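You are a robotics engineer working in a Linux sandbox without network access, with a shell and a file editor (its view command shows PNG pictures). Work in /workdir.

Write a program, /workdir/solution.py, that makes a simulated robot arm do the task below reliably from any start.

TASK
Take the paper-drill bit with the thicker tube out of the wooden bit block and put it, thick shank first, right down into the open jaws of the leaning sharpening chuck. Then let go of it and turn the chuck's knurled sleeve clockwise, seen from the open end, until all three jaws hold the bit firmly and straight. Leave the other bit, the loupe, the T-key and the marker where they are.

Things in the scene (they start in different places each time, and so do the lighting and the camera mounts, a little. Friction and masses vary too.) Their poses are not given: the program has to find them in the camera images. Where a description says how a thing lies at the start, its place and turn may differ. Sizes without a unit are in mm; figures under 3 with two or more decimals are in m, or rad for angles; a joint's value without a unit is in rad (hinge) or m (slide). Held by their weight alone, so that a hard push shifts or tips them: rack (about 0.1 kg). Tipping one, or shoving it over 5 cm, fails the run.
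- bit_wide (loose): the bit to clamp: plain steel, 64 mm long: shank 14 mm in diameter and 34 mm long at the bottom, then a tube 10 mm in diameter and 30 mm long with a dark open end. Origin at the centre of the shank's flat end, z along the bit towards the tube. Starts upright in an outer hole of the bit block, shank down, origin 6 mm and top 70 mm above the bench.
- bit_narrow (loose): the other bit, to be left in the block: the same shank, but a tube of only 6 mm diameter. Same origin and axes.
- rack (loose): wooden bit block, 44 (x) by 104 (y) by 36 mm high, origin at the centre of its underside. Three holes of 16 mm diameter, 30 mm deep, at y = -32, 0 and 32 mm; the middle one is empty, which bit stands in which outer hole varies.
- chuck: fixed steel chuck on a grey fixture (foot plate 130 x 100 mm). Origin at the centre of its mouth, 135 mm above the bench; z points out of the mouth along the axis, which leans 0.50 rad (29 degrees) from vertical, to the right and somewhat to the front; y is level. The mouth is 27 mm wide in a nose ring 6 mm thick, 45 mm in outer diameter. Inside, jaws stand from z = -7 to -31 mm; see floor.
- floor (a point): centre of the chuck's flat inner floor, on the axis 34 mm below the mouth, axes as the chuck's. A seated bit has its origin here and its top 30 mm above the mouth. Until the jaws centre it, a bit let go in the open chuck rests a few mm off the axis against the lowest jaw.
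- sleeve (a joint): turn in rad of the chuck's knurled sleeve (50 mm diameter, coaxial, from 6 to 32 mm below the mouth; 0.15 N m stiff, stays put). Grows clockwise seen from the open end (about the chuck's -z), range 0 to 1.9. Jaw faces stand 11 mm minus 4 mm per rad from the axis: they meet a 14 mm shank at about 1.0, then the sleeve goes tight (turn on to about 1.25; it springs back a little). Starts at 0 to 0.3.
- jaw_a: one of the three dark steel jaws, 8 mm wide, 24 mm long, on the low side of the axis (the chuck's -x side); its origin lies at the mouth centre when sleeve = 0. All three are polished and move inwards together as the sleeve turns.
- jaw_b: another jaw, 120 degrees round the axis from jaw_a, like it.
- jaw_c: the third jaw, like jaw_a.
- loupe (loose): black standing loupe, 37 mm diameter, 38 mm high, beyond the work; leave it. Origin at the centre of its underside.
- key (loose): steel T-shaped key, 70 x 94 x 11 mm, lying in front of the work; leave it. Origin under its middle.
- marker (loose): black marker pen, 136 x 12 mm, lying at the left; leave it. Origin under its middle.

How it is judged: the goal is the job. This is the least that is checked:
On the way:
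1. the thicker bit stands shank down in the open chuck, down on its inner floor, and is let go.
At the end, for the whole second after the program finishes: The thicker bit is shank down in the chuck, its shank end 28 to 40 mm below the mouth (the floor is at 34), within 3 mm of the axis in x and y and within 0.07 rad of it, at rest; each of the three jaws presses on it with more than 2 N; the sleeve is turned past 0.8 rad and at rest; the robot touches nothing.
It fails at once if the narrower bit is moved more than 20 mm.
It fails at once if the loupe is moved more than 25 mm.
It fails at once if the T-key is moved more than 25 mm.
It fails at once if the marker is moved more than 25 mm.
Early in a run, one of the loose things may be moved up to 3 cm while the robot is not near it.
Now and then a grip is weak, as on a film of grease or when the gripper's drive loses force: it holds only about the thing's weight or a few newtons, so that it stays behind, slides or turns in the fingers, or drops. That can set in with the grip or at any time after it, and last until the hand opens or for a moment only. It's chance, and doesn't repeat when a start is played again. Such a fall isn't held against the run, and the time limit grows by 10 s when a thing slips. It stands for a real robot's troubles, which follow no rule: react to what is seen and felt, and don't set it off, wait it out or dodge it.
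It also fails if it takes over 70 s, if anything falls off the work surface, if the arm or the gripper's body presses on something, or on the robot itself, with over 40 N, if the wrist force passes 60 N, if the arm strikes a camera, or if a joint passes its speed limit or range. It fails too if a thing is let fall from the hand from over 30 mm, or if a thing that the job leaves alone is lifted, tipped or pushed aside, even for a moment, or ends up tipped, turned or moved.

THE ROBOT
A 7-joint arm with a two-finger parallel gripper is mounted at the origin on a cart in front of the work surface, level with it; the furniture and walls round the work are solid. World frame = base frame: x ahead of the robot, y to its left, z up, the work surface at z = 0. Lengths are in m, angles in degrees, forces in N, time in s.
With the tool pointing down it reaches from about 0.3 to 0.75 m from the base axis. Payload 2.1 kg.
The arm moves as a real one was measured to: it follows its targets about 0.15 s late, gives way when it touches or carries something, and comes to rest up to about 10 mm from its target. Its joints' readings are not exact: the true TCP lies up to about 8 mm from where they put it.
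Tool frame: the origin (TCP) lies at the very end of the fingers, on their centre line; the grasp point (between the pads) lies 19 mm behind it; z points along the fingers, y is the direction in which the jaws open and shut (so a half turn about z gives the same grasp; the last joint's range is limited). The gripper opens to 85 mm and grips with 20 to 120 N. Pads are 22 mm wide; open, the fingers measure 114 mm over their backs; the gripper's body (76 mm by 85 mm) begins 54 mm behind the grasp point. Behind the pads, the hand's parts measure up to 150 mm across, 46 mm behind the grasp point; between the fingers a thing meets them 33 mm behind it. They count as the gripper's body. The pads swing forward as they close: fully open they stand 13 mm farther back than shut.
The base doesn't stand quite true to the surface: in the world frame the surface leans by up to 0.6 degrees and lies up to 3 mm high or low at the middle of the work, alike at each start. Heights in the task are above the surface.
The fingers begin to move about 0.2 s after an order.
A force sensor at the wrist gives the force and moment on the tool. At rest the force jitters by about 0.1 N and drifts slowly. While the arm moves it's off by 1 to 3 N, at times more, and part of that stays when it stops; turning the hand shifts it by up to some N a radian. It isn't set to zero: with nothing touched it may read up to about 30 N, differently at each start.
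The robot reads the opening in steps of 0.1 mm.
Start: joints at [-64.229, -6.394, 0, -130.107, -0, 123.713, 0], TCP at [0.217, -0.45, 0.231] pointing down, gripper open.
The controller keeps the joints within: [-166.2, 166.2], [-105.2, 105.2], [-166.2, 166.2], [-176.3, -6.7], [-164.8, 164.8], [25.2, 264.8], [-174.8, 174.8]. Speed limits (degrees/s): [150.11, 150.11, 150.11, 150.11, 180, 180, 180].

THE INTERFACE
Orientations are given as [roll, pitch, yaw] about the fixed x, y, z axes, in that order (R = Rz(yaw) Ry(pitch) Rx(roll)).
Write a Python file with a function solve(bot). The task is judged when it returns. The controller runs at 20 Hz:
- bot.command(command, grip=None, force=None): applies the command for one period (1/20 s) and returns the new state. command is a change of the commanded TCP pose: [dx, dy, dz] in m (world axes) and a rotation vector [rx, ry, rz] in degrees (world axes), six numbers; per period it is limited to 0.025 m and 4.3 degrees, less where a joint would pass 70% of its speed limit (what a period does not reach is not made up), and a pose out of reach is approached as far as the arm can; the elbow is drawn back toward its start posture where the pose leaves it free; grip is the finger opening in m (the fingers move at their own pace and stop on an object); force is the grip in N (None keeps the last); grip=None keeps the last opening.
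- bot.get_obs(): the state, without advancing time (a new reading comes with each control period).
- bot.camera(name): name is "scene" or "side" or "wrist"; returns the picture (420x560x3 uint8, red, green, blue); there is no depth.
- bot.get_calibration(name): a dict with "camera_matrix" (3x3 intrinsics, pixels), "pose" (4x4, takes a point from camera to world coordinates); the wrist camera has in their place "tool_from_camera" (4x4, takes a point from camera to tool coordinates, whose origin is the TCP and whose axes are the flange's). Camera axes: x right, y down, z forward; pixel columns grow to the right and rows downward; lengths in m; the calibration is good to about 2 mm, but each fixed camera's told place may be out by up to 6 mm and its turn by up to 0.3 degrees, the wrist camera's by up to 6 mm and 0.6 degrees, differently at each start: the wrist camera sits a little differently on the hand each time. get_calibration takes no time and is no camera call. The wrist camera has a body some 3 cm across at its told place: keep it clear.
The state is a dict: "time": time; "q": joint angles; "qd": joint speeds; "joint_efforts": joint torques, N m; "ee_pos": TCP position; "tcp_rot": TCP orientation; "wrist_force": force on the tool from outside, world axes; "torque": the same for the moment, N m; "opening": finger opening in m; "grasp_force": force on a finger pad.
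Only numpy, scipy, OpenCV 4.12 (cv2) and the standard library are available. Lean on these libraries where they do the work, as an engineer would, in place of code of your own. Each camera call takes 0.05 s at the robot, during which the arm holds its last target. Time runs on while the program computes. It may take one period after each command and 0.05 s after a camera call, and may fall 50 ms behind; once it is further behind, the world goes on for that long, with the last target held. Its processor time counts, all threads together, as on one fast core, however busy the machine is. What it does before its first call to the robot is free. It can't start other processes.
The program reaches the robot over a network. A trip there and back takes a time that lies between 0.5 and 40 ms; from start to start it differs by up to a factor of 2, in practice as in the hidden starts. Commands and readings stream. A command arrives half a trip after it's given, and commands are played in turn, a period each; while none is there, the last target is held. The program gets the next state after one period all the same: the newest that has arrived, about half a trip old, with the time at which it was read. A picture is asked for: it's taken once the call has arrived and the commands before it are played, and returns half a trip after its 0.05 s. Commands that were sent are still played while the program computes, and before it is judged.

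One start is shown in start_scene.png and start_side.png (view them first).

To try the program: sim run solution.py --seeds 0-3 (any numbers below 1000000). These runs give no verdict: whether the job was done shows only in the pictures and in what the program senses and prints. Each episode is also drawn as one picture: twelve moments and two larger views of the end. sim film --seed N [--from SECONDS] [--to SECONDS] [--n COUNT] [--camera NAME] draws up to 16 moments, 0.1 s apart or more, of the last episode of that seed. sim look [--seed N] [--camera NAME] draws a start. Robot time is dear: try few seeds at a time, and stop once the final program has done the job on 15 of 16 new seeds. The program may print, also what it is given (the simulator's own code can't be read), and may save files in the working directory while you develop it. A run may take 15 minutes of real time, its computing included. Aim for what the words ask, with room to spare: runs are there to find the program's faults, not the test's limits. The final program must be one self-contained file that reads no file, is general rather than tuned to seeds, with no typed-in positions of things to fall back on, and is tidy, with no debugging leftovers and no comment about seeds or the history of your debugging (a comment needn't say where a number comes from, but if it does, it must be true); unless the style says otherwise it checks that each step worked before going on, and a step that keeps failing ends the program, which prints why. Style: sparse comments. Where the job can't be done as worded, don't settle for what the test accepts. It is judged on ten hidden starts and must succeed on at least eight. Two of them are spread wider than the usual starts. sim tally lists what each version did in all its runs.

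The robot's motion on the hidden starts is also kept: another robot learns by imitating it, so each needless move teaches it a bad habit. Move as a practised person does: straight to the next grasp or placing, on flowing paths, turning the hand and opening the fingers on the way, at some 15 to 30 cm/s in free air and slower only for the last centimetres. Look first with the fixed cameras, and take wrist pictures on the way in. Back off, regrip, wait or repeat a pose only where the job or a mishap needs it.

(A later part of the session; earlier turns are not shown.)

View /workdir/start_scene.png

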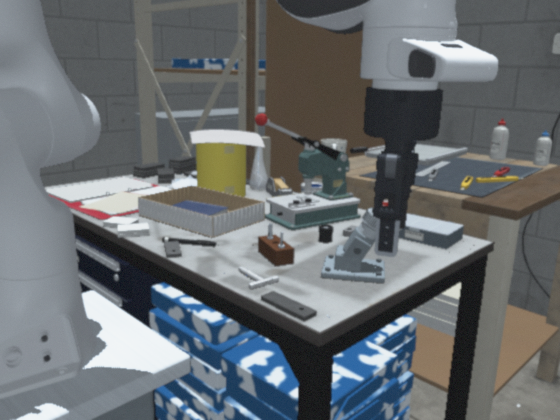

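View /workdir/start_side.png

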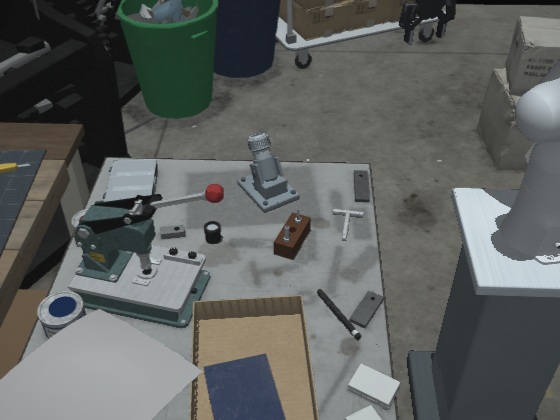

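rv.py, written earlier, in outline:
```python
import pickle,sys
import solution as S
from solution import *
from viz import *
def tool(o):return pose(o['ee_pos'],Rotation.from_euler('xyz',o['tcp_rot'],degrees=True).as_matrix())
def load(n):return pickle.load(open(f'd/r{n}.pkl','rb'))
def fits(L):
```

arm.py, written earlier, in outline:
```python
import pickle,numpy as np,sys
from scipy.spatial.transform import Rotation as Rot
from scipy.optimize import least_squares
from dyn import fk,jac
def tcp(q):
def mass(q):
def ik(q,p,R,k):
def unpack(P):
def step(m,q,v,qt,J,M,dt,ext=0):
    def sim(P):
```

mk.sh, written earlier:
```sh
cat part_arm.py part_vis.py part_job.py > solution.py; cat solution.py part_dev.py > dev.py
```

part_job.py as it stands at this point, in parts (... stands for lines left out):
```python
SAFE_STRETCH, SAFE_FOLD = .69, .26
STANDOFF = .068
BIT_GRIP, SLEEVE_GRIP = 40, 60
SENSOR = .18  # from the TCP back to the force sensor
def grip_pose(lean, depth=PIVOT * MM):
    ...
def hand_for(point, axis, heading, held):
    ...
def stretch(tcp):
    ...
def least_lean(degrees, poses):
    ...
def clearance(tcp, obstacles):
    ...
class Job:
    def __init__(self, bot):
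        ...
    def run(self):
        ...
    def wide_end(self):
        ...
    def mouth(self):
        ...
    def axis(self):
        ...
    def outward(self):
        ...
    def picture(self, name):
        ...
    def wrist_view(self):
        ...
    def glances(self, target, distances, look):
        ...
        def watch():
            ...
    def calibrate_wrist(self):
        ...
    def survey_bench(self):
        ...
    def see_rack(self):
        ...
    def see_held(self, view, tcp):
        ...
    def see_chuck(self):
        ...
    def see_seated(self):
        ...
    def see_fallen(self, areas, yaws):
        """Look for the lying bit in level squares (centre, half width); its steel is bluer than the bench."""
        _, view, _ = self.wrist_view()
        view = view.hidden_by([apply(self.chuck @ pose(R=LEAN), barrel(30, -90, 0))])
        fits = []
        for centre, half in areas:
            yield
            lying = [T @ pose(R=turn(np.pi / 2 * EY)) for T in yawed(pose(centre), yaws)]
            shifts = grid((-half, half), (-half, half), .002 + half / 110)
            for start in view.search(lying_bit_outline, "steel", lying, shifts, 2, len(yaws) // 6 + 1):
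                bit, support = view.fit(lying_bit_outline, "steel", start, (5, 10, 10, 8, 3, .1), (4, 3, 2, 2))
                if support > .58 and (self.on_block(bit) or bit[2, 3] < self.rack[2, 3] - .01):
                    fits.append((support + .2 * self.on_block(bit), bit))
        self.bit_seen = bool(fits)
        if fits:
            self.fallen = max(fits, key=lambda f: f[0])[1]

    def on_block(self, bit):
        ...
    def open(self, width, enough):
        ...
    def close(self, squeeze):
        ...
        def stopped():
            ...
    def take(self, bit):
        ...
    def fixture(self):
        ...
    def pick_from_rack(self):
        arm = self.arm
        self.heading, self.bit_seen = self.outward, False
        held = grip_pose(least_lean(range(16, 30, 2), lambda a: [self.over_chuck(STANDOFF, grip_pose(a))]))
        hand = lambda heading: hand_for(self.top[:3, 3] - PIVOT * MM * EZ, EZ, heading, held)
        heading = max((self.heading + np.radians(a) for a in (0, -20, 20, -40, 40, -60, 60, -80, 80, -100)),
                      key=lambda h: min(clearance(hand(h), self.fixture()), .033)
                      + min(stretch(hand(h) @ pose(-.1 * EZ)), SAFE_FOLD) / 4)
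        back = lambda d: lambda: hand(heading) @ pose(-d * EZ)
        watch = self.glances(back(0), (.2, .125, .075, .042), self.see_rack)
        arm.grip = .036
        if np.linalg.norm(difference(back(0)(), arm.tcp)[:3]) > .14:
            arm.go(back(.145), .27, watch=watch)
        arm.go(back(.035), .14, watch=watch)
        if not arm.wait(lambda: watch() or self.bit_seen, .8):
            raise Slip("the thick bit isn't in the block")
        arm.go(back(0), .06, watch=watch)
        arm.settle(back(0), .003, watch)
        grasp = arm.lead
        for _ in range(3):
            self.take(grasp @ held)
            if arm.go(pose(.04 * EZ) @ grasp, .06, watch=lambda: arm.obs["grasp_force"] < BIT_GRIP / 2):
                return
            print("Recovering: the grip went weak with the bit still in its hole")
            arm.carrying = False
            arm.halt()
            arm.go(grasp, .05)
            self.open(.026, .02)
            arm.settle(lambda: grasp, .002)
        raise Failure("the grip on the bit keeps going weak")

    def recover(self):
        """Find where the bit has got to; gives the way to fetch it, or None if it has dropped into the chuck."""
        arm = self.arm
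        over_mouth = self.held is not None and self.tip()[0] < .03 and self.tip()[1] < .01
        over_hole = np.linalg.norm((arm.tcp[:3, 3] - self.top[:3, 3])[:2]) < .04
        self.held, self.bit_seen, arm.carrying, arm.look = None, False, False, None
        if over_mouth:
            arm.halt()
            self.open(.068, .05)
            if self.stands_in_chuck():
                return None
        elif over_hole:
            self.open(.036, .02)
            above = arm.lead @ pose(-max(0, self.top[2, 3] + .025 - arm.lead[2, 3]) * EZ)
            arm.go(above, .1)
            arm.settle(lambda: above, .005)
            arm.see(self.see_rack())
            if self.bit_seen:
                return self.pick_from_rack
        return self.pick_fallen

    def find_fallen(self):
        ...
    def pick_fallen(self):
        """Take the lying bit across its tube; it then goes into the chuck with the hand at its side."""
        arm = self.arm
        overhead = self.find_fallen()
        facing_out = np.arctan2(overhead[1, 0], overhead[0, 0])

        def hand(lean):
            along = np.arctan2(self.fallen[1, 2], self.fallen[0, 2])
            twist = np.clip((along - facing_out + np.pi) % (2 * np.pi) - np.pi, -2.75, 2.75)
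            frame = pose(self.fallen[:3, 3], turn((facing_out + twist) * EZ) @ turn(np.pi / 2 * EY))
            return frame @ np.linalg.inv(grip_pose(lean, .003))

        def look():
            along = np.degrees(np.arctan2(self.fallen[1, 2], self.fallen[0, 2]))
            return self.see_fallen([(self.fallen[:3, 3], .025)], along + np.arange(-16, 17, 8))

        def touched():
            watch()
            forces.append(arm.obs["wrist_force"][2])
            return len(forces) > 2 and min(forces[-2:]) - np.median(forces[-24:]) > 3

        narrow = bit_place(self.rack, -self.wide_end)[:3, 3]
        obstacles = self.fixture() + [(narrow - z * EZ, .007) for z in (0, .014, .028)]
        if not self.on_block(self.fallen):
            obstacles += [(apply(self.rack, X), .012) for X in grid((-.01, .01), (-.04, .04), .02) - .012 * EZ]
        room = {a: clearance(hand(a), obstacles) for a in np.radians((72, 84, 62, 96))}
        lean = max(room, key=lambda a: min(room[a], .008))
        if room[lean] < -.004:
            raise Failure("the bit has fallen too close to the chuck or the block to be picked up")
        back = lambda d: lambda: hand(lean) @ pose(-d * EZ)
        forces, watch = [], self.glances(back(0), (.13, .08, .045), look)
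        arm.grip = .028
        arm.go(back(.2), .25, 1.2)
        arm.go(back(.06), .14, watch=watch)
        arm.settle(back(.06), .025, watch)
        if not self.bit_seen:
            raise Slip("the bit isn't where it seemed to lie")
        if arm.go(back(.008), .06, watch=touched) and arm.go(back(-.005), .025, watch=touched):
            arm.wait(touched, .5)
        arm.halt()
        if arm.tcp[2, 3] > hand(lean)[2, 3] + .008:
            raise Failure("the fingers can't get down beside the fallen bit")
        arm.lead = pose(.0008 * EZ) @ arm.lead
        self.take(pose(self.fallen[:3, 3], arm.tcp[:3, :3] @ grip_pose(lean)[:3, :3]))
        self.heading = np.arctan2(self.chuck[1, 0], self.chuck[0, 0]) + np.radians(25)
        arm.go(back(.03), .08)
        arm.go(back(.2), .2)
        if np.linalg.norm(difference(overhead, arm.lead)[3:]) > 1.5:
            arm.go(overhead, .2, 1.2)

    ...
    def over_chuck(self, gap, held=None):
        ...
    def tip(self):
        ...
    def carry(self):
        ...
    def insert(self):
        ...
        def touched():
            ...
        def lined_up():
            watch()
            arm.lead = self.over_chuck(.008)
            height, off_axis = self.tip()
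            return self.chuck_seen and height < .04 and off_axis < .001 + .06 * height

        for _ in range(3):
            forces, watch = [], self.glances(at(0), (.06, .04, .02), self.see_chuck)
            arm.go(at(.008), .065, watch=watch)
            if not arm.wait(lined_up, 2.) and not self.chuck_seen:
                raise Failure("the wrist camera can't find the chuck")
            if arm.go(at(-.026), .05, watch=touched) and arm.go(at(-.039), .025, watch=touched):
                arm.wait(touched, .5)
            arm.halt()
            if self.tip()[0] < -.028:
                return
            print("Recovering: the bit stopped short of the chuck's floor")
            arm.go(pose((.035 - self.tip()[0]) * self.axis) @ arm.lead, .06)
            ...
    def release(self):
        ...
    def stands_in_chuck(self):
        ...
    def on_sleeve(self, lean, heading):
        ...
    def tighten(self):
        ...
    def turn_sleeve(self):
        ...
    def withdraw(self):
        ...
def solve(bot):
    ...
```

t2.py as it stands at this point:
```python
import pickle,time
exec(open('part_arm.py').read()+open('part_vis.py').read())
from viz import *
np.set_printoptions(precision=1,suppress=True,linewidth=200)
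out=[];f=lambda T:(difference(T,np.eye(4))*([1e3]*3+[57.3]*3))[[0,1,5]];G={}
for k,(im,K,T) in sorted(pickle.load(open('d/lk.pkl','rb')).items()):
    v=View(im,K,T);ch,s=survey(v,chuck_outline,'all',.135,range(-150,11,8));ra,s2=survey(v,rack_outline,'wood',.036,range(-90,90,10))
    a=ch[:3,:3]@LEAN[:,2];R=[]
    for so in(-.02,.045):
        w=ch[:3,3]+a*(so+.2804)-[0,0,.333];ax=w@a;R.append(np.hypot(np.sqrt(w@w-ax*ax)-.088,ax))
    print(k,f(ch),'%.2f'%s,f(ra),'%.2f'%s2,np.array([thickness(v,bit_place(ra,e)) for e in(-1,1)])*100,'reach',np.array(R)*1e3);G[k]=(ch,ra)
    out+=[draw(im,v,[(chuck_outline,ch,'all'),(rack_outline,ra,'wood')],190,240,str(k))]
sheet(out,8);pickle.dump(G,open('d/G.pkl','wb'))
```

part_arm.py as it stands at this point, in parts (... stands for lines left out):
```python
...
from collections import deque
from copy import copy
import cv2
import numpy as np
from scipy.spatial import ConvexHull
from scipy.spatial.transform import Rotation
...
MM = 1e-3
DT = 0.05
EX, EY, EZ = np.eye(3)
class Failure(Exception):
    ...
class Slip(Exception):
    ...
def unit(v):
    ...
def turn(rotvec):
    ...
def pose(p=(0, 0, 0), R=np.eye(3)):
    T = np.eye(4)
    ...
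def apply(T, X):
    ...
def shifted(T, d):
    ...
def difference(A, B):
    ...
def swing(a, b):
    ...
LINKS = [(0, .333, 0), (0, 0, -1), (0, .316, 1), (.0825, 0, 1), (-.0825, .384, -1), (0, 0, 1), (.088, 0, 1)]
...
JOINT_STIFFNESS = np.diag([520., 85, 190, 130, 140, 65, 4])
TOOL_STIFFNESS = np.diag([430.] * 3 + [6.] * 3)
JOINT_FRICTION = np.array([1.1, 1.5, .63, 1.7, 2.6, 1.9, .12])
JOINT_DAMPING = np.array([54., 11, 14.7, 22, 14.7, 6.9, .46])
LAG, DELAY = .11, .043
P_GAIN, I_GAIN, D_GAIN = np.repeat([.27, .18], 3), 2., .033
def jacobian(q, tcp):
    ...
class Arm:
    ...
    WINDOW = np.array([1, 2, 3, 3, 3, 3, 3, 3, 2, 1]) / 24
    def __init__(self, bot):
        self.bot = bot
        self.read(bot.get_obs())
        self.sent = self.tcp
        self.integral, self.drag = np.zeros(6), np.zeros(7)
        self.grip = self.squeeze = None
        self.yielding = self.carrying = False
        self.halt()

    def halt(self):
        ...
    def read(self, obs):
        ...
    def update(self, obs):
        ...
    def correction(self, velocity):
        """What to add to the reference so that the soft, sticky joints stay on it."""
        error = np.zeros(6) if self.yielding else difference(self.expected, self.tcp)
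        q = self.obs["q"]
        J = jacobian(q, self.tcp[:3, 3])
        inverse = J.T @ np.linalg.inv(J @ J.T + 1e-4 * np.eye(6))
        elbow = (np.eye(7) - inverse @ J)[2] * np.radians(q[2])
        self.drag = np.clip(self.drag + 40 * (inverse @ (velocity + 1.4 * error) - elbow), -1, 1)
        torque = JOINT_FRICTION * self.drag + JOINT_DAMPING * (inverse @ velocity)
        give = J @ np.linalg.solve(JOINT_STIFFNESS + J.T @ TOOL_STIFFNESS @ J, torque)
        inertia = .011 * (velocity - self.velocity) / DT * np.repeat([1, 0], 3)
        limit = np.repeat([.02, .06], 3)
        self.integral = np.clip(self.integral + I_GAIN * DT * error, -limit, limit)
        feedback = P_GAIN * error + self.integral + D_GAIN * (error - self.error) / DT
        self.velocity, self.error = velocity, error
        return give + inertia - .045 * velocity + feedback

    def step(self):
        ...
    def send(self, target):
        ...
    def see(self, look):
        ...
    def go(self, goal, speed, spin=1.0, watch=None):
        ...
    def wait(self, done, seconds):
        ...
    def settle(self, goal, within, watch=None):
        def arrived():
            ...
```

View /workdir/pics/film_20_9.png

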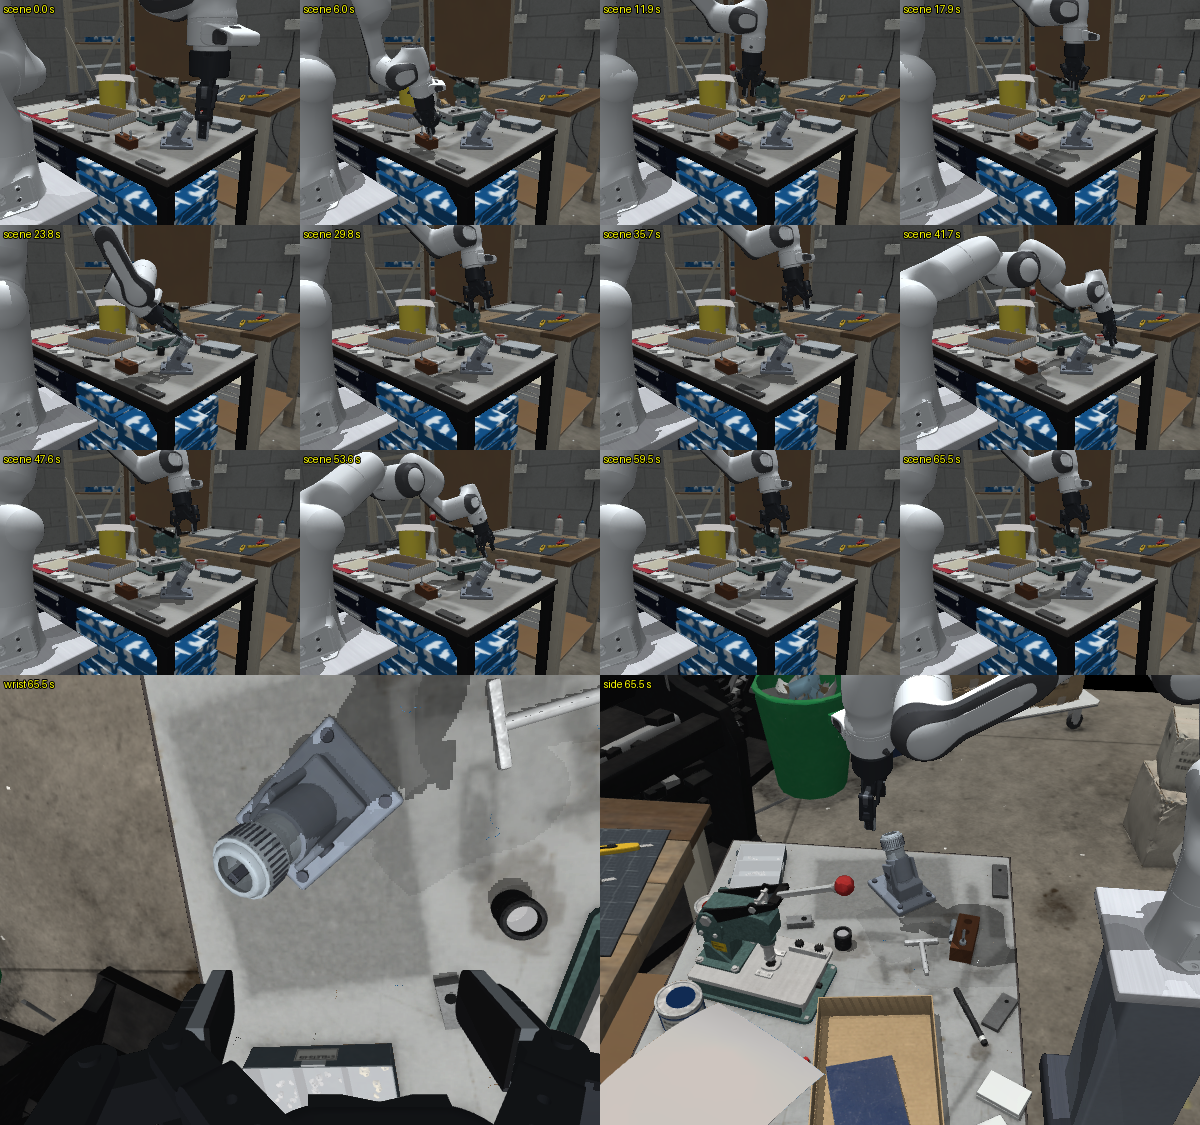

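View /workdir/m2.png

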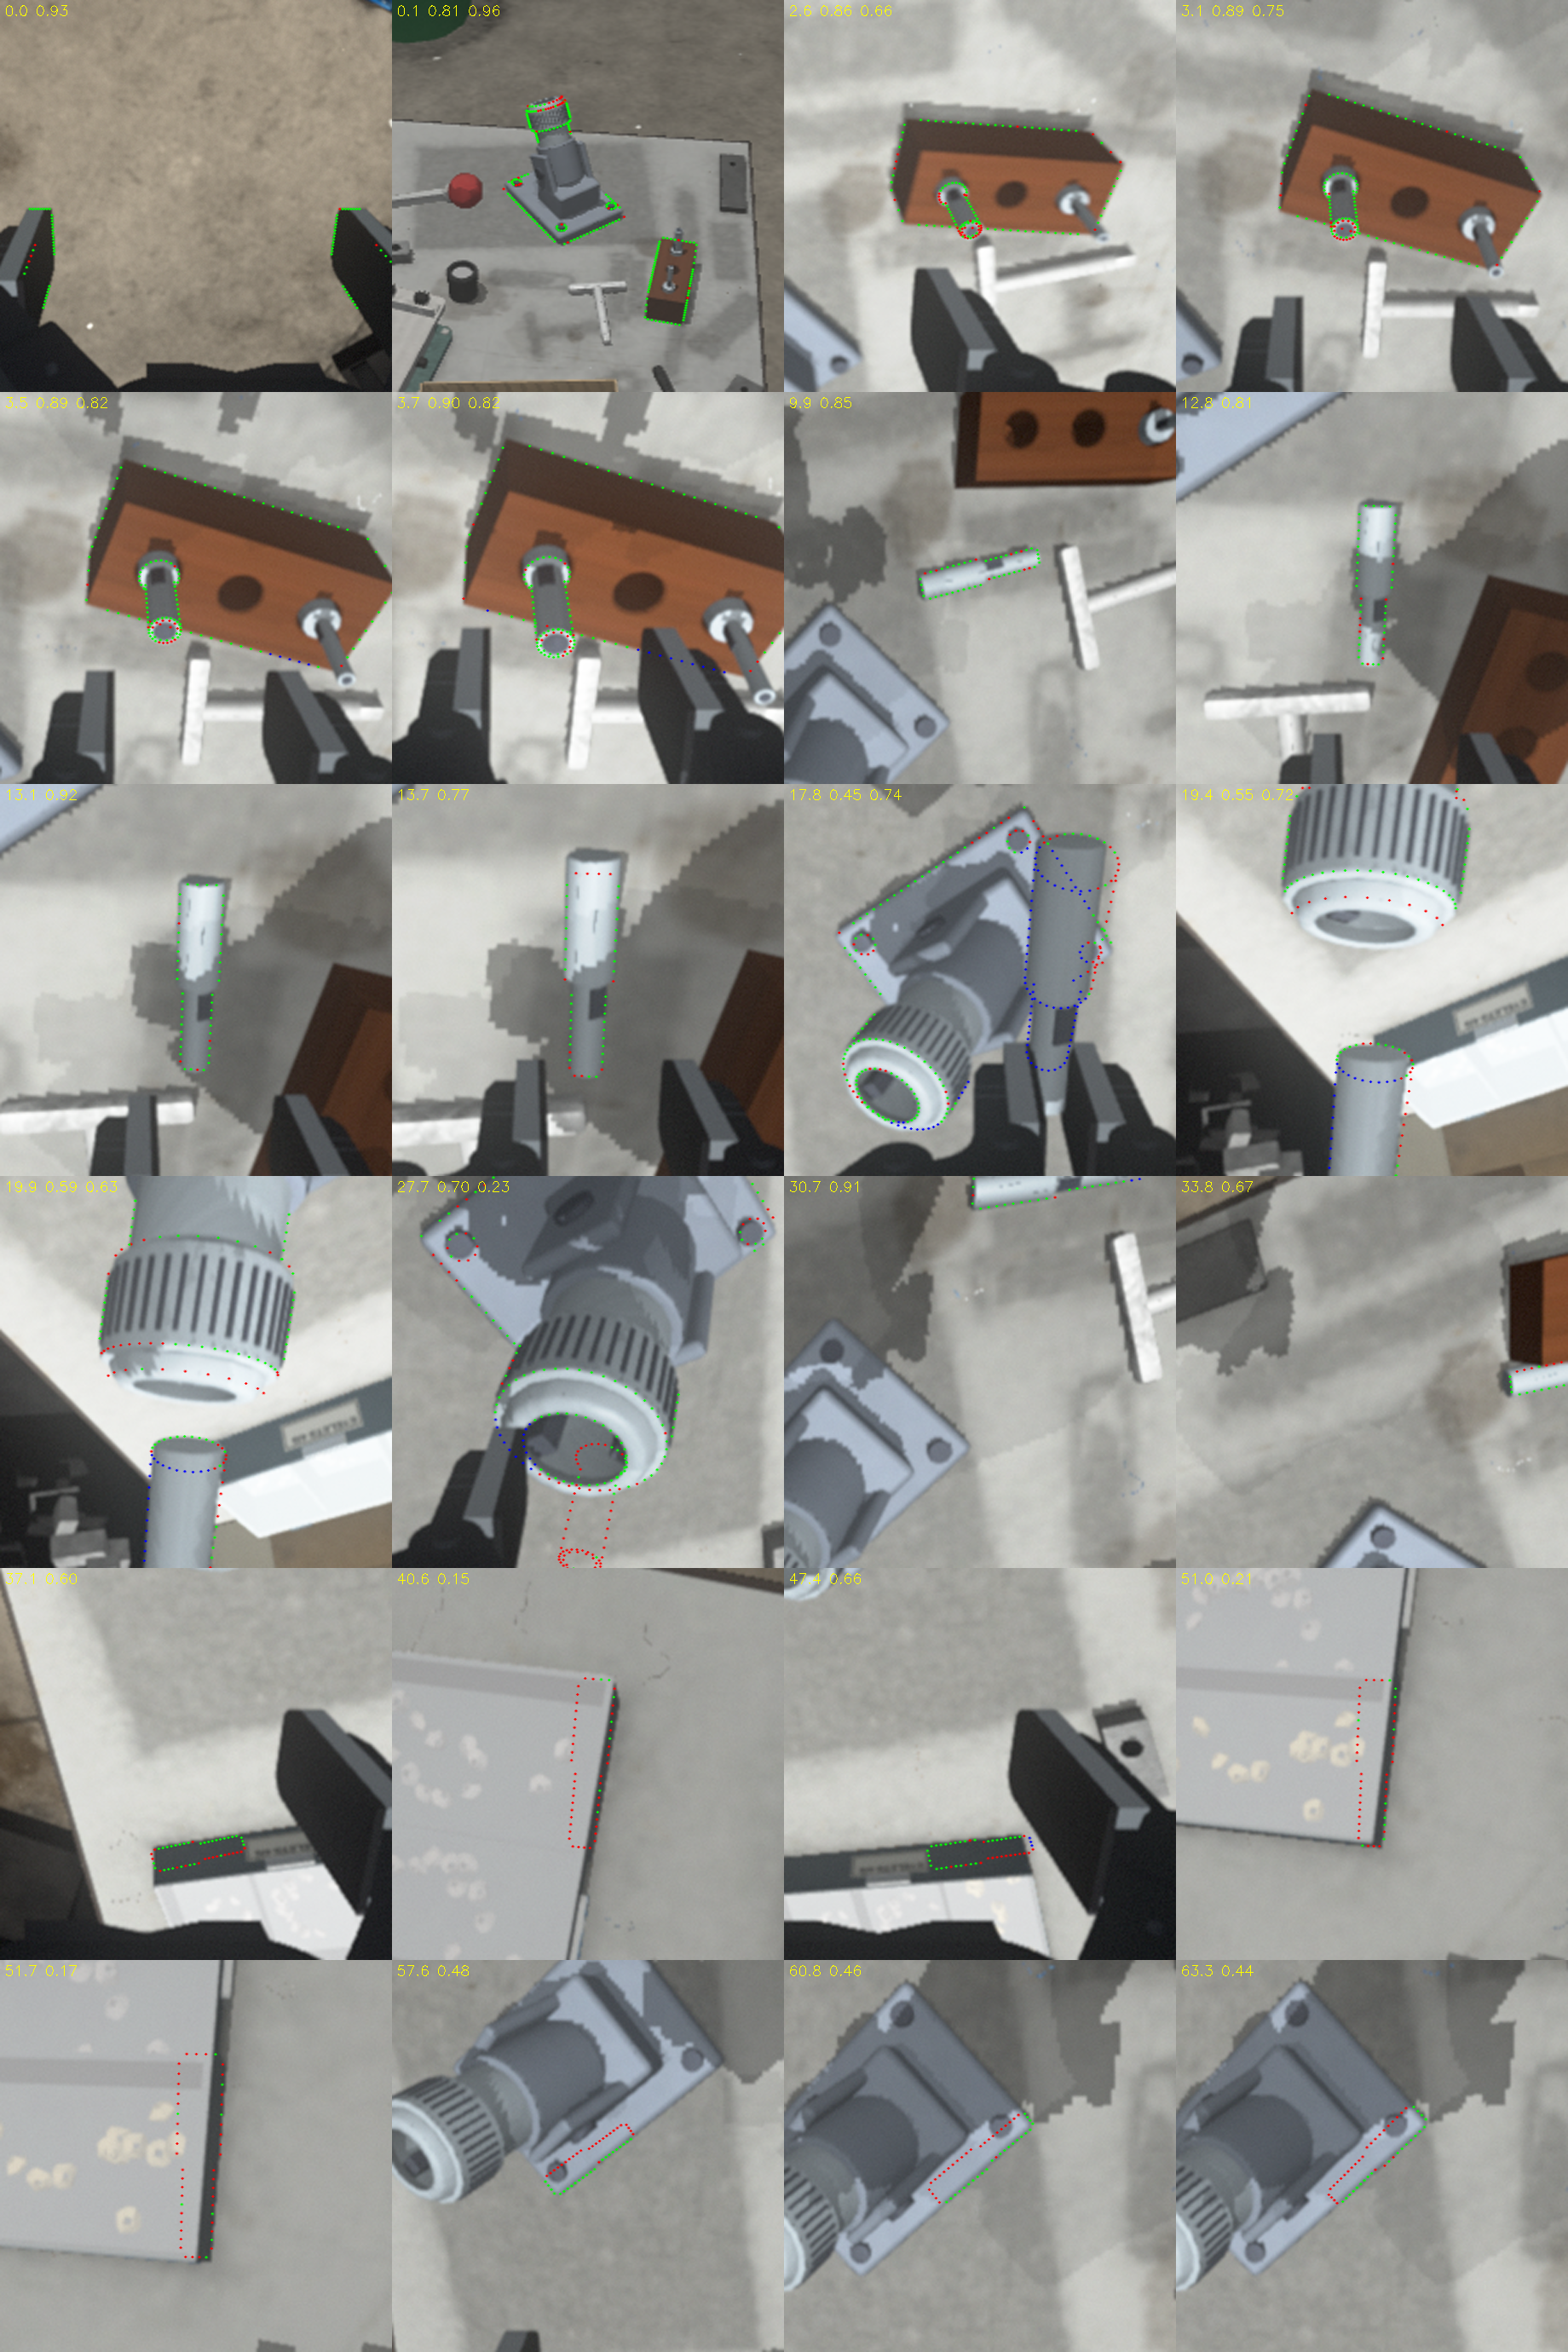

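```bash
cd /workdir && cat > t14.py <<'E'
from rv import *
for n in '889388 635072 229248 488408'.split():
    O=[o[0] for o in load(n)['obs']];g=np.array([o['grasp_force'] for o in O])
    i=[i for i in range(1,len(g)) if g[i-1]>30 and 2<g[i]<25][0];k=max(j for j in range(i) if g[j]<1)+1
    print(n,O[i]['time']-O[k]['time'],(O[i]['ee_pos']-O[k]['ee_pos'])*1e3)
L=load('098301')
for o,*_ in L['obs'][::4]:
    if 16<o['time']<20.5:print('%.1f'%o['time'],o['q'])
import arm as A
G=pickle.load(open('d/G.pkl','rb'))
def path(q,T0,T1,n=25):
    d=difference(T1,T0);m=0;Q=[]
    for i in range(1,n+1):
        T=shifted(T0,d*i/n);q2=A.ik(q,T[:3,3],T[:3,:3],.1);m=max(m,abs(q2-q).max()*n);q=q2;Q.append(q)
    return q,m,np.array(Q)
for k in range(0,60,4):
    j=Job.__new__(Job);j.chuck,j.rack=G[k];j.held=grip_pose(np.radians(72),.003);yaw=np.arctan2(j.chuck[1,0],j.chuck[0,0]);az=np.arctan2(j.mouth[1],j.mouth[0])
    T0=hand_for((.52,0,.24),EZ,0,grip_pose(0,0));p,R=A.tcp(A.Q0);q0,_,_=path(A.Q0.copy(),pose(p,R),T0);s='%2d x%.2f yaw-az %4.0f |'%(k,j.mouth[0],np.degrees(yaw-az))
    for h in(-40,-20,0,20,40):
        j.heading=yaw+np.radians(h);q,m,Q=path(q0,T0,j.over_chuck(STANDOFF));q,m2,Q2=path(q,j.over_chuck(STANDOFF),j.over_chuck(-.034),8);Q=np.vstack([Q,Q2])
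        s+=' m%3.0f q5 %4.0f q6 %3.0f q7 %4.0f st%.2f|'%(m,q[4],Q[:,5].max(),q[6],stretch(j.over_chuck(STANDOFF)))
    print(s)
E
python3 t14.py
```

```text
889388 0.25 [0.5 1.6 0.5]
635072 0.25 [ 1.1 -0.2  0.1]
229248 0.25 [0.4 0.4 0.3]
488408 0.29999999999999893 [ 0.5 -0.1  0.8]
16.1 [  -0.8    3.8    1.7 -132.7    8.7  135.6 -100.9]
16.3 [  -1.1    0.4    1.2 -131.2    8.0  130.8 -100.5]
16.5 [  -1.5   -1.2    0.7 -129.8    7.3  128.3  -96.7]
16.7 [  -2.1   -1.3    0.1 -128.8    6.5  127.4  -87.0]
16.9 [  -2.8   -1.2   -0.4 -127.6    5.4  126.9  -73.7]
17.1 [  -3.5   -0.3   -1.1 -125.7    4.4  126.2  -60.0]
17.3 [  -4.1    0.8   -1.7 -123.5    3.3  125.2  -46.4]
17.5 [  -4.6    2.0   -2.4 -121.1    2.3  123.8  -33.2]
17.7 [  -5.0    3.4   -3.2 -118.4    1.4  122.3  -20.2]
17.9 [  -5.4    4.9   -4.1 -115.8    0.5  121.3   -5.4]
18.1 [  -5.7    3.6   -4.5 -119.2   -0.5  128.6    2.5]
18.3 [  -6.0   -0.4   -4.5 -128.1   -3.1  143.4    8.3]
18.5 [  -7.2   -2.8   -4.5 -136.2   -9.8  160.1   16.8]
18.7 [ -11.9   -2.5   -3.2 -140.2  -28.9  173.2   35.6]
18.9 [ -15.7   -1.4   -2.3 -138.6  -53.7  177.5   59.8]
19.1 [ -16.7    0.3   -2.3 -134.0  -77.9  178.0   84.7]
19.3 [ -16.7    2.3   -2.3 -129.8 -101.3  177.9  109.6]
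19.6 [ -16.7    3.6   -1.1 -128.5 -114.0  174.2  124.2]
19.8 [ -16.7    3.9    0.0 -128.8 -117.6  172.4  128.0]
20.0 [ -16.7    4.7    1.6 -129.9 -121.4  170.0  132.3]
20.2 [ -16.7    5.0    2.7 -130.6 -122.5  168.4  133.7]
20.4 [ -16.7    5.3    3.4 -131.1 -123.2  167.4  134.6]
 0 x0.69 yaw-az  -40 | m195 q5  -48 q6 125 q7  100 st0.69| m106 q5  -57 q6 133 q7  102 st0.60| m109 q5  -71 q6 151 q7  106 st0.53| m164 q5  -60 q6 199 q7  100 st0.49| m225 q5  135 q6 177 q7 -120 st0.48|
 4 x0.55 yaw-az  -66 | m145 q5  -36 q6 123 q7  120 st0.63| m130 q5  -47 q6 128 q7  122 st0.54| m129 q5  -63 q6 139 q7  125 st0.44| m172 q5  -91 q6 159 q7  138 st0.36| m345 q5  -12 q6 217 q7   72 st0.32|
 8 x0.67 yaw-az  -38 | m170 q5  -49 q6 126 q7  100 st0.68| m104 q5  -58 q6 134 q7  102 st0.59| m110 q5  -73 q6 153 q7  105 st0.53| m138 q5  -40 q6 198 q7   74 st0.49| m190 q5  130 q6 173 q7 -116 st0.48|
12 x0.68 yaw-az  -61 | m486 q5 3815 q6 2774 q7 -2879 st0.75| m133 q5  -45 q6 127 q7  107 st0.66| m116 q5  -58 q6 138 q7  112 st0.57| m145 q5  -82 q6 158 q7  123 st0.50| m216 q5   -7 q6 208 q7   51 st0.46|
16 x0.47 yaw-az  -55 | m136 q5  -42 q6 125 q7  123 st0.52| m124 q5  -53 q6 132 q7  123 st0.43| m128 q5  -70 q6 147 q7  126 st0.34| m140 q5  -36 q6 199 q7   95 st0.27| m128 q5    3 q6 230 q7   26 st0.24|
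20 x0.55 yaw-az  -56 | m136 q5  -41 q6 124 q7  115 st0.62| m122 q5  -52 q6 129 q7  117 st0.53| m126 q5  -69 q6 143 q7  121 st0.44| m194 q5 -102 q6 165 q7  138 st0.38| m313 q5    4 q6 220 q7   29 st0.34|
24 x0.54 yaw-az  -44 | m126 q5  -48 q6 125 q7  114 st0.58| m116 q5  -60 q6 133 q7  114 st0.49| m131 q5  -80 q6 150 q7  120 st0.41| m298 q5 -123 q6 176 q7  146 st0.36| m368 q5  155 q6 178 q7 -137 st0.34|
28 x0.63 yaw-az  -48 | m144 q5  -45 q6 124 q7  107 st0.67| m114 q5  -55 q6 131 q7  109 st0.57| m119 q5  -71 q6 146 q7  114 st0.49| m199 q5 -106 q6 170 q7  133 st0.44| m388 q5  160 q6 182 q7 -136 st0.42|
32 x0.64 yaw-az  -61 | m216 q5  -39 q6 124 q7  111 st0.70| m126 q5  -48 q6 129 q7  114 st0.60| m124 q5  -63 q6 140 q7  118 st0.51| m166 q5  -90 q6 160 q7  131 st0.44| m783 q5 -148 q6 187 q7  175 st0.40|
36 x0.69 yaw-az  -54 | m299 q5  -37 q6 124 q7  102 st0.72| m119 q5  -50 q6 129 q7  107 st0.63| m115 q5  -64 q6 142 q7  111 st0.54| m161 q5  -91 q6 164 q7  125 st0.48| m 83 q5   18 q6 212 q7    5 st0.45|
40 x0.58 yaw-az  -43 | m126 q5  -48 q6 126 q7  112 st0.60| m115 q5  -60 q6 134 q7  113 st0.51| m129 q5  -80 q6 150 q7  118 st0.43| m281 q5 -122 q6 176 q7  144 st0.39| m298 q5  152 q6 176 q7 -133 st0.37|
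44 x0.58 yaw-az  -56 | m136 q5  -40 q6 123 q7  113 st0.65| m122 q5  -51 q6 129 q7  115 st0.56| m124 q5  -68 q6 142 q7  119 st0.47| m183 q5  -99 q6 164 q7  135 st0.40| m544 q5    2 q6 218 q7   32 st0.37|
48 x0.62 yaw-az  -46 | m129 q5  -46 q6 125 q7  110 st0.64| m116 q5  -57 q6 132 q7  111 st0.55| m124 q5  -75 q6 148 q7  116 st0.47| m228 q5 -112 q6 172 q7  137 st0.41| m339 q5  158 q6 179 q7 -137 st0.40|
52 x0.70 yaw-az  -49 | m1219 q5  -13 q6 133 q7   89 st0.73| m112 q5  -51 q6 130 q7  103 st0.64| m109 q5  -64 q6 143 q7  107 st0.56| m157 q5  -90 q6 171 q7  122 st0.50| m181 q5   30 q6 211 q7  -22 st0.48|
56 x0.61 yaw-az  -73 | m223 q5  -33 q6 123 q7  117 st0.70| m137 q5  -42 q6 126 q7  120 st0.61| m131 q5  -56 q6 135 q7  124 st0.51| m156 q5  -80 q6 152 q7  134 st0.43| m336 q5 -122 q6 175 q7  160 st0.37|
```

```bash
cd /workdir && python3 - <<'E'
s=open('part_job.py').read()
def R(a,b):
    global s
    assert s.count(a)==1,a
    s=s.replace(a,b)
R("self.chuck[0, 0]) + np.radians(25)","self.chuck[0, 0]) - np.radians(15)  # keeps the wrist bent")
R('''            if arm.go(pose(.04 * EZ) @ grasp, .06, watch=lambda: arm.obs["grasp_force"] < BIT_GRIP / 2):
                return
''','''            if arm.go(pose(.024 * EZ) @ grasp, .06, watch=lambda: arm.obs["grasp_force"] < BIT_GRIP / 2):
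                arm.go(pose(.04 * EZ) @ grasp, .06)
                return
''')
R('''            arm.halt()
            arm.go(grasp, .05)
''','''            arm.go(grasp, .1)
''')
R('''            if not arm.wait(lined_up, 2.) and not self.chuck_seen:
                raise Failure("the wrist camera can't find the chuck")
            if arm.go(at(-.026), .05, watch=touched) and arm.go(at(-.039), .025, watch=touched):
                arm.wait(touched, .5)
            arm.halt()
            if self.tip()[0] < -.028:
                return
            print("Recovering: the bit stopped short of the chuck's floor")
''','''            if arm.wait(lined_up, 2.) or self.chuck_seen and self.tip()[1] < .003:
                if arm.go(at(-.026), .05, watch=touched) and arm.go(at(-.039), .025, watch=touched):
                    arm.wait(touched, .5)
                arm.halt()
                if self.tip()[0] < -.028 and self.tip()[1] < .007:
                    return
                print("Recovering: the bit stopped short of the chuck's floor")
            else:
                print("Recovering: the bit isn't lined up with the chuck")
''')
R("start, (5, 10, 10, 8, 3, .1), (4, 3, 2, 2))","start, (.4, 10, 10, 8, 2, .1), (4, 3, 2, 2))")
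R('''                if support > .58 and (self.on_block(bit) or bit[2, 3] < self.rack[2, 3] - .01):
''','''                supported = self.on_block(bit) or bit[2, 3] < self.rack[2, 3] - .01
                if support > .58 and supported and np.hypot(*bit[:2, 3]) < .78:
''')
open('part_job.py','w').write(s)
s=open('part_arm.py').read()
R('''        limit = np.repeat([.02, .06], 3)
        self.integral = np.clip(self.integral + I_GAIN * DT * error, -limit, limit)
''','''        if np.linalg.norm(self.obs["wrist_force"] - self.unloaded) < 12:
            self.integral += I_GAIN * DT * np.clip(error, -ERROR_LIMIT, ERROR_LIMIT)
''')
R("        self.sent = self.tcp\n",'        self.sent, self.unloaded = self.tcp, self.obs["wrist_force"]\n')
R("2., .033\n","2., .033\nERROR_LIMIT = np.repeat([.015, .1], 3)\n")
open('part_arm.py','w').write(s)
E
sh mk.sh; cat > t15.py <<'E'
from rv import *
import arm as A
G=pickle.load(open('d/G.pkl','rb'))
def path(q,T0,T1,v,w):
    d=difference(T1,T0);n=int(max(np.linalg.norm(d[:3])/v,np.linalg.norm(d[3:])/w)/.05)+1;m=0;Q=[]
    for i in range(1,n+1):
        T=shifted(T0,d*i/n);q2=A.ik(q,T[:3,3],T[:3,:3],.046);m=max(m,abs(q2-q).max()/.05);q=q2;Q.append(q)
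    return q,m,np.array(Q)
for k in G:
  for end in(-1,1):
    j=Job.__new__(Job);j.chuck,j.rack=G[k];j.top=bit_place(j.rack,end);j.heading=j.outward
    held=j.held=grip_pose(least_lean(range(16, 30, 2), lambda a: [j.over_chuck(STANDOFF, grip_pose(a))]))
    hand = lambda heading: hand_for(j.top[:3, 3] - PIVOT * MM * EZ, EZ, heading, held)
    h=j.heading+np.radians(max((0, -20, 20, -40, 40, -60, 60, -80, 80, -100),key=lambda a:min(clearance(hand(j.heading+np.radians(a)),j.fixture()),.033)+min(stretch(hand(j.heading+np.radians(a)) @ pose(-.1 * EZ)), SAFE_FOLD) / 4))
    lean = least_lean(range(0, 22, 2), lambda a: [j.on_sleeve(a, j.outward - t) for t in (0, .6, 1.2)])
    W=[(hand(h)@pose(-.145*EZ),.27,1),(hand(h),.14,1),(pose(.04*EZ)@hand(h)@pose(-.09*EZ),.2,1),(j.over_chuck(STANDOFF),.23,1),(j.over_chuck(-.034),.06,1)]+[(j.on_sleeve(lean,j.outward-t),.06,.9) for t in (0,.4,.8,1.25)]
    q=A.Q0.copy();T=pose(*A.tcp(q));M=[];QQ=[]
    for T1,v,w in W:q,m,Q=path(q,T,T1,v,w);T=T1;M.append(m);QQ.append(Q)
    Q=np.vstack(QQ)
    if max(M)>95 or Q[:,5].max()>168 or Q[:,3].max()>-35 or Q[:,3].min()<-168:print(k,end,np.round(M),'q6',Q[:,5].max().round(),'q4',Q[:,3].min().round(),Q[:,3].max().round(),'q5',abs(Q[:,4]).max().round(),j.top[:2,3]*1e3)
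E
python3 t15.py
```

```text
0 -1 [ 41.00  32.00  63.00 135.00  18.00  44.00  52.00  53.00  54.00] q6 188.0 q4 -163.0 -59.0 q5 31.0 [531.32  39.51]
0 1 [ 39.00  58.00  70.00 126.00  18.00  44.00  52.00  53.00  54.00] q6 184.0 q4 -160.0 -60.0 q5 28.0 [571.37  89.43]
1 -1 [37.00 24.00 33.00 80.00 10.00 29.00 50.00 50.00 51.00] q6 171.0 q4 -157.0 -108.0 q5 24.0 [554.14 127.49]
1 1 [39.00 29.00 38.00 77.00 10.00 29.00 50.00 50.00 51.00] q6 170.0 q4 -160.0 -108.0 q5 25.0 [536.77 189.09]
3 -1 [41.00 68.00 92.00 77.00 11.00 36.00 49.00 50.00 50.00] q6 174.0 q4 -163.0 -87.0 q5 33.0 [486.27 123.49]
3 1 [41.00 56.00 73.00 71.00 11.00 36.00 49.00 50.00 51.00] q6 170.0 q4 -164.0 -87.0 q5 39.0 [490.66 187.34]
4 -1 [39.00 45.00 62.00 75.00  8.00 31.00 50.00 50.00 46.00] q6 174.0 q4 -161.0 -109.0 q5 40.0 [508.20 101.68]
4 1 [39.00 38.00 50.00 76.00  8.00 31.00 50.00 50.00 46.00] q6 170.0 q4 -160.0 -109.0 q5 40.0 [525.67 163.25]
5 -1 [ 42.00  79.00 110.00  77.00  10.00  38.00  49.00  50.00  46.00] q6 177.0 q4 -165.0 -85.0 q5 34.0 [466.16 133.69]
5 1 [42.00 58.00 78.00 70.00 10.00 38.00 49.00 50.00 46.00] q6 172.0 q4 -165.0 -85.0 q5 35.0 [479.58 196.27]
6 -1 [ 39.00  37.00  51.00 121.00  16.00  59.00  49.00  50.00  46.00] q6 177.0 q4 -160.0 -62.0 q5 28.0 [499.02  39.42]
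6 1 [ 37.00  31.00  41.00 114.00  16.00  59.00  49.00  50.00  46.00] q6 172.0 q4 -157.0 -62.0 q5 28.0 [538.27  89.96]
8 -1 [ 41.00  68.00  83.00 135.00  18.00  44.00  52.00  53.00  54.00] q6 188.0 q4 -163.0 -60.0 q5 28.0 [537.54  34.55]
8 1 [ 41.00 121.00 145.00 124.00  18.00  44.00  52.00  53.00  54.00] q6 182.0 q4 -163.0 -60.0 q5 59.0 [551.08  97.10]
9 -1 [ 42.00  34.00  47.00 106.00  14.00  42.00  49.00  49.00  46.00] q6 180.0 q4 -166.0 -77.0 q5 25.0 [442.02  34.17]
9 1 [ 43.00 122.00 171.00 100.00  14.00  42.00  49.00  49.00  46.00] q6 178.0 q4 -166.0 -77.0 q5 27.0 [450.35  97.62]
10 -1 [33.00 23.00 32.00 77.00  9.00 44.00 49.00 49.00 50.00] q6 170.0 q4 -152.0 -78.0 q5 37.0 [580.27  48.28]
11 -1 [ 42.00  34.00  46.00 111.00  14.00  48.00  49.00  49.00  50.00] q6 180.0 q4 -167.0 -71.0 q5 28.0 [442.64  79.65]
11 1 [ 43.00 106.00 145.00 105.00  14.00  48.00  49.00  49.00  50.00] q6 178.0 q4 -167.0 -71.0 q5 28.0 [445.12 143.60]
12 -1 [ 32.00  24.00  33.00 114.00  14.00  66.00  49.00  50.00  46.00] q6 170.0 q4 -150.0 -59.0 q5 32.0 [576.86  -0.26]
12 1 [ 32.00  22.00  31.00 101.00  14.00  66.00  49.00  50.00  46.00] q6 168.0 q4 -151.0 -59.0 q5 32.0 [601.92  58.63]
13 -1 [37.00 26.00 34.00 75.00 11.00 37.00 49.00 49.00 46.00] q6 171.0 q4 -157.0 -86.0 q5 30.0 [549.96 130.79]
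13 1 [40.00 37.00 49.00 70.00 11.00 37.00 49.00 50.00 46.00] q6 170.0 q4 -161.0 -86.0 q5 30.0 [520.44 187.57]
14 -1 [ 41.00  73.00 101.00  89.00  10.00  48.00  49.00  50.00  46.00] q6 179.0 q4 -163.0 -73.0 q5 37.0 [468.74  42.75]
14 1 [41.00 72.00 99.00 82.00 10.00 48.00 49.00 50.00 46.00] q6 175.0 q4 -163.0 -73.0 q5 37.0 [483.86 104.94]
15 -1 [ 45.00 216.00 309.00  70.00   9.00  30.00  50.00  50.00  51.00] q6 173.0 q4 -168.0 -103.0 q5 58.0 [430.90  46.17]
15 1 [ 43.00 123.00 168.00  59.00   9.00  30.00  50.00  50.00  51.00] q6 176.0 q4 -166.0 -103.0 q5 41.0 [457.26 104.49]
17 -1 [41.00 41.00 56.00 88.00 11.00 41.00 49.00 50.00 46.00] q6 178.0 q4 -162.0 -80.0 q5 33.0 [475.15  42.80]
17 1 [ 42.00  84.00 117.00  83.00  11.00  41.00  49.00  50.00  46.00] q6 177.0 q4 -165.0 -80.0 q5 33.0 [470.06 106.60]
18 -1 [37.00 34.00 46.00 73.00  9.00 31.00 50.00 50.00 51.00] q6 174.0 q4 -157.0 -99.0 q5 36.0 [530.04  47.72]
18 1 [38.00 40.00 54.00 72.00  9.00 31.00 50.00 50.00 51.00] q6 171.0 q4 -159.0 -99.0 q5 36.0 [529.13 111.71]
19 -1 [ 53.00  18.00  25.00 117.00   9.00  29.00  49.00  50.00  51.00] q6 143.0 q4 -148.0 -105.0 q5 37.0 [598.47  31.30]
19 1 [34.00 23.00 32.00 83.00  9.00 29.00 50.00 50.00 51.00] q6 169.0 q4 -153.0 -105.0 q5 33.0 [580.63  92.76]
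22 -1 [34.00 25.00 34.00 92.00  8.00 31.00 51.00 51.00 47.00] q6 172.0 q4 -153.0 -126.0 q5 39.0 [558.29  12.26]
22 1 [34.00 24.00 33.00 87.00  8.00 31.00 51.00 51.00 47.00] q6 170.0 q4 -154.0 -126.0 q5 39.0 [573.10  74.52]
23 -1 [32.00 23.00 32.00 89.00 13.00 36.00 49.00 49.00 50.00] q6 169.0 q4 -150.0 -84.0 q5 23.0 [594.68  30.74]
24 -1 [34.00 23.00 32.00 77.00 11.00 32.00 49.00 50.00 50.00] q6 168.0 q4 -152.0 -96.0 q5 27.0 [587.82  70.22]
25 -1 [ 41.00  34.00  50.00 146.00  19.00  54.00  49.00  49.00  50.00] q6 178.0 q4 -163.0 -63.0 q5 27.0 [450.90 -39.23]
25 1 [ 43.00  90.00 114.00 137.00  19.00  54.00  49.00  49.00  50.00] q6 181.0 q4 -166.0 -63.0 q5 20.0 [443.81  24.38]
26 -1 [ 35.00  26.00  36.00 108.00  13.00  51.00  49.00  49.00  50.00] q6 174.0 q4 -154.0 -69.0 q5 30.0 [535.06  -6.94]
26 1 [ 37.00  29.00  40.00 101.00  13.00  51.00  49.00  50.00  50.00] q6 173.0 q4 -157.0 -69.0 q5 31.0 [534.94  57.06]
27 -1 [40.00 39.00 53.00 84.00 10.00 39.00 49.00 50.00 46.00] q6 178.0 q4 -161.0 -83.0 q5 35.0 [480.64  28.71]
27 1 [39.00 43.00 60.00 76.00 10.00 39.00 49.00 50.00 46.00] q6 175.0 q4 -160.0 -83.0 q5 35.0 [509.98  85.58]
29 -1 [33.00 24.00 34.00 77.00 10.00 37.00 49.00 49.00 50.00] q6 172.0 q4 -152.0 -86.0 q5 32.0 [562.86   2.65]
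29 1 [34.00 23.00 32.00 74.00 10.00 37.00 49.00 49.00 50.00] q6 169.0 q4 -153.0 -86.0 q5 32.0 [582.20  63.66]
30 -1 [38.00 29.00 39.00 79.00  8.00 33.00 50.00 50.00 51.00] q6 172.0 q4 -158.0 -101.0 q5 42.0 [534.33 121.77]
30 1 [38.00 31.00 40.00 76.00  8.00 32.00 50.00 50.00 51.00] q6 170.0 q4 -160.0 -101.0 q5 42.0 [536.62 185.73]
31 -1 [ 40.00  68.00  92.00 131.00  18.00  38.00  51.00  52.00  48.00] q6 178.0 q4 -163.0 -60.0 q5 30.0 [502.64  99.51]
31 1 [ 42.00  68.00  88.00 121.00  18.00  38.00  51.00  52.00  48.00] q6 174.0 q4 -164.0 -60.0 q5 42.0 [503.12 163.51]
32 -1 [41.00 38.00 55.00 91.00 10.00 39.00 49.00 50.00 50.00] q6 176.0 q4 -163.0 -83.0 q5 35.0 [459.83  26.18]
32 1 [41.00 30.00 42.00 88.00 10.00 39.00 49.00 50.00 50.00] q6 177.0 q4 -163.0 -83.0 q5 35.0 [474.22  88.54]
33 -1 [ 40.00  44.00  61.00 118.00  15.00  60.00  49.00  50.00  46.00] q6 178.0 q4 -162.0 -62.0 q5 30.0 [481.08  49.20]
33 1 [ 38.00  33.00  45.00 113.00  15.00  61.00  49.00  50.00  46.00] q6 173.0 q4 -159.0 -62.0 q5 30.0 [526.48  94.31]
34 -1 [36.00 27.00 35.00 72.00 10.00 42.00 49.00 50.00 50.00] q6 170.0 q4 -156.0 -80.0 q5 36.0 [556.34 104.21]
34 1 [38.00 31.00 40.00 70.00 10.00 42.00 49.00 50.00 51.00] q6 168.0 q4 -159.0 -80.0 q5 36.0 [547.93 167.66]
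35 -1 [33.00 23.00 33.00 86.00 10.00 52.00 49.00 50.00 51.00] q6 170.0 q4 -152.0 -69.0 q5 36.0 [577.60  42.57]
35 1 [35.00 23.00 32.00 80.00 10.00 52.00 49.00 50.00 51.00] q6 169.0 q4 -154.0 -69.0 q5 37.0 [576.58 106.56]
36 -1 [ 39.00  31.00  45.00 132.00  15.00  63.00  49.00  50.00  51.00] q6 175.0 q4 -161.0 -60.0 q5 33.0 [469.26  10.56]
36 1 [ 42.00  33.00  46.00 125.00  15.00  63.00  49.00  50.00  51.00] q6 179.0 q4 -166.0 -60.0 q5 30.0 [447.62  70.79]
37 -1 [38.00 35.00 48.00 79.00  8.00 31.00 50.00 50.00 46.00] q6 172.0 q4 -158.0 -113.0 q5 39.0 [531.55  97.01]
37 1 [39.00 36.00 48.00 76.00  8.00 31.00 50.00 50.00 47.00] q6 169.0 q4 -160.0 -113.0 q5 39.0 [532.13 161.00]
38 -1 [32.00 23.00 32.00 75.00  9.00 43.00 49.00 49.00 46.00] q6 169.0 q4 -151.0 -79.0 q5 37.0 [595.62  43.95]
39 -1 [42.00 51.00 67.00 98.00 12.00 41.00 49.00 49.00 46.00] q6 180.0 q4 -166.0 -79.0 q5 29.0 [448.74  49.40]
39 1 [ 45.00 226.00 321.00  96.00  12.00  41.00  49.00  50.00  46.00] q6 173.0 q4 -170.0 -79.0 q5 59.0 [420.73 106.95]
40 -1 [37.00 27.00 36.00 81.00 11.00 35.00 49.00 49.00 50.00] q6 173.0 q4 -157.0 -88.0 q5 27.0 [533.67  81.74]
40 1 [37.00 25.00 33.00 74.00 11.00 35.00 49.00 49.00 50.00] q6 170.0 q4 -157.0 -88.0 q5 26.0 [558.03 140.93]
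41 -1 [ 40.00  30.00  42.00 117.00  14.00  54.00  49.00  50.00  50.00] q6 177.0 q4 -161.0 -66.0 q5 31.0 [476.90  24.92]
41 1 [ 37.00  27.00  37.00 111.00  14.00  54.00  49.00  50.00  50.00] q6 175.0 q4 -158.0 -67.0 q5 31.0 [518.00  73.98]
42 -1 [ 43.00  89.00 124.00  68.00  10.00  30.00  50.00  50.00  51.00] q6 176.0 q4 -166.0 -100.0 q5 31.0 [461.66 139.55]
42 1 [43.00 67.00 89.00 65.00 10.00 30.00 50.00 50.00 51.00] q6 172.0 q4 -166.0 -100.0 q5 38.0 [468.85 203.15]
43 -1 [35.00 24.00 33.00 72.00 12.00 34.00 49.00 49.00 46.00] q6 171.0 q4 -155.0 -90.0 q5 24.0 [560.45  77.81]
43 1 [37.00 28.00 37.00 73.00 12.00 34.00 49.00 49.00 46.00] q6 169.0 q4 -157.0 -90.0 q5 26.0 [557.32 141.74]
44 -1 [40.00 50.00 67.00 65.00 10.00 34.00 49.00 50.00 51.00] q6 170.0 q4 -162.0 -91.0 q5 37.0 [508.99 146.41]
45 -1 [ 40.00  63.00 100.00 155.00  20.00  44.00  52.00  53.00  53.00] q6 180.0 q4 -161.0 -59.0 q5 76.0 [521.28 -22.81]
45 1 [ 41.00  47.00  87.00 148.00  20.00  44.00  52.00  53.00  54.00] q6 186.0 q4 -163.0 -59.0 q5 48.0 [532.67  40.17]
46 -1 [ 44.00 202.00 286.00  91.00  11.00  48.00  49.00  50.00  46.00] q6 179.0 q4 -168.0 -73.0 q5 35.0 [437.39  72.29]
46 1 [ 44.00 203.00 272.00  87.00  11.00  48.00  49.00  50.00  46.00] q6 175.0 q4 -170.0 -73.0 q5 50.0 [427.22 135.48]
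47 -1 [33.00 23.00 31.00 92.00  8.00 34.00 50.00 50.00 51.00] q6 168.0 q4 -152.0 -122.0 q5 43.0 [596.50  83.16]
47 1 [36.00 23.00 32.00 85.00  8.00 34.00 50.00 51.00 51.00] q6 169.0 q4 -156.0 -122.0 q5 43.0 [573.29 142.80]
49 -1 [41.00 65.00 96.00 81.00  8.00 42.00 49.00 50.00 46.00] q6 176.0 q4 -163.0 -81.0 q5 44.0 [439.48 -50.19]
49 1 [42.00 33.00 46.00 81.00  8.00 42.00 49.00 50.00 46.00] q6 178.0 q4 -164.0 -81.0 q5 41.0 [453.71  12.21]
50 -1 [ 33.00  22.00  30.00 102.00  16.00  51.00  50.00  51.00  52.00] q6 167.0 q4 -152.0 -60.0 q5 30.0 [632.35 130.26]
50 1 [35.00 21.00 29.00 96.00 16.00 51.00 50.00 51.00 52.00] q6 165.0 q4 -155.0 -60.0 q5 30.0 [625.50 193.89]
51 -1 [34.00 23.00 32.00 78.00  8.00 37.00 49.00 50.00 50.00] q6 169.0 q4 -154.0 -88.0 q5 39.0 [582.90  96.42]
52 -1 [ 43.00 109.00 169.00 138.00  17.00  36.00  53.00  54.00  55.00] q6 181.0 q4 -166.0 -60.0 q5 80.0 [477.90  -4.85]
52 1 [ 42.00  32.00  42.00 136.00  17.00  37.00  53.00  54.00  55.00] q6 186.0 q4 -164.0 -60.0 q5 33.0 [511.63  49.54]
53 -1 [39.00 41.00 57.00 70.00  8.00 36.00 49.00 50.00 51.00] q6 177.0 q4 -161.0 -89.0 q5 40.0 [492.84  69.26]
53 1 [40.00 45.00 61.00 66.00  8.00 36.00 49.00 50.00 51.00] q6 174.0 q4 -161.0 -89.0 q5 40.0 [507.42 131.57]
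54 -1 [ 42.00  55.00  75.00 144.00  18.00  38.00  51.00  52.00  53.00] q6 181.0 q4 -166.0 -59.0 q5 29.0 [468.03 117.97]
54 1 [ 43.00  90.00 120.00 132.00  18.00  38.00  51.00  52.00  53.00] q6 178.0 q4 -167.0 -59.0 q5 34.0 [469.64 181.95]
55 -1 [ 42.00  77.00 107.00  69.00   9.00  30.00  50.00  50.00  46.00] q6 177.0 q4 -165.0 -102.0 q5 32.0 [464.70 137.67]
55 1 [41.00 44.00 59.00 73.00  9.00 30.00 50.00 50.00 46.00] q6 172.0 q4 -163.0 -102.0 q5 32.0 [499.86 191.15]
57 -1 [ 43.00 236.00 321.00 132.00  18.00  45.00  52.00  53.00  49.00] q6 188.0 q4 -166.0 -58.0 q5 55.0 [520.79  74.08]
57 1 [ 44.00 349.00 335.00 125.00  19.00  45.00  52.00  53.00  49.00] q6 179.0 q4 -169.0 -58.0 q5 88.0 [504.37 135.94]
```

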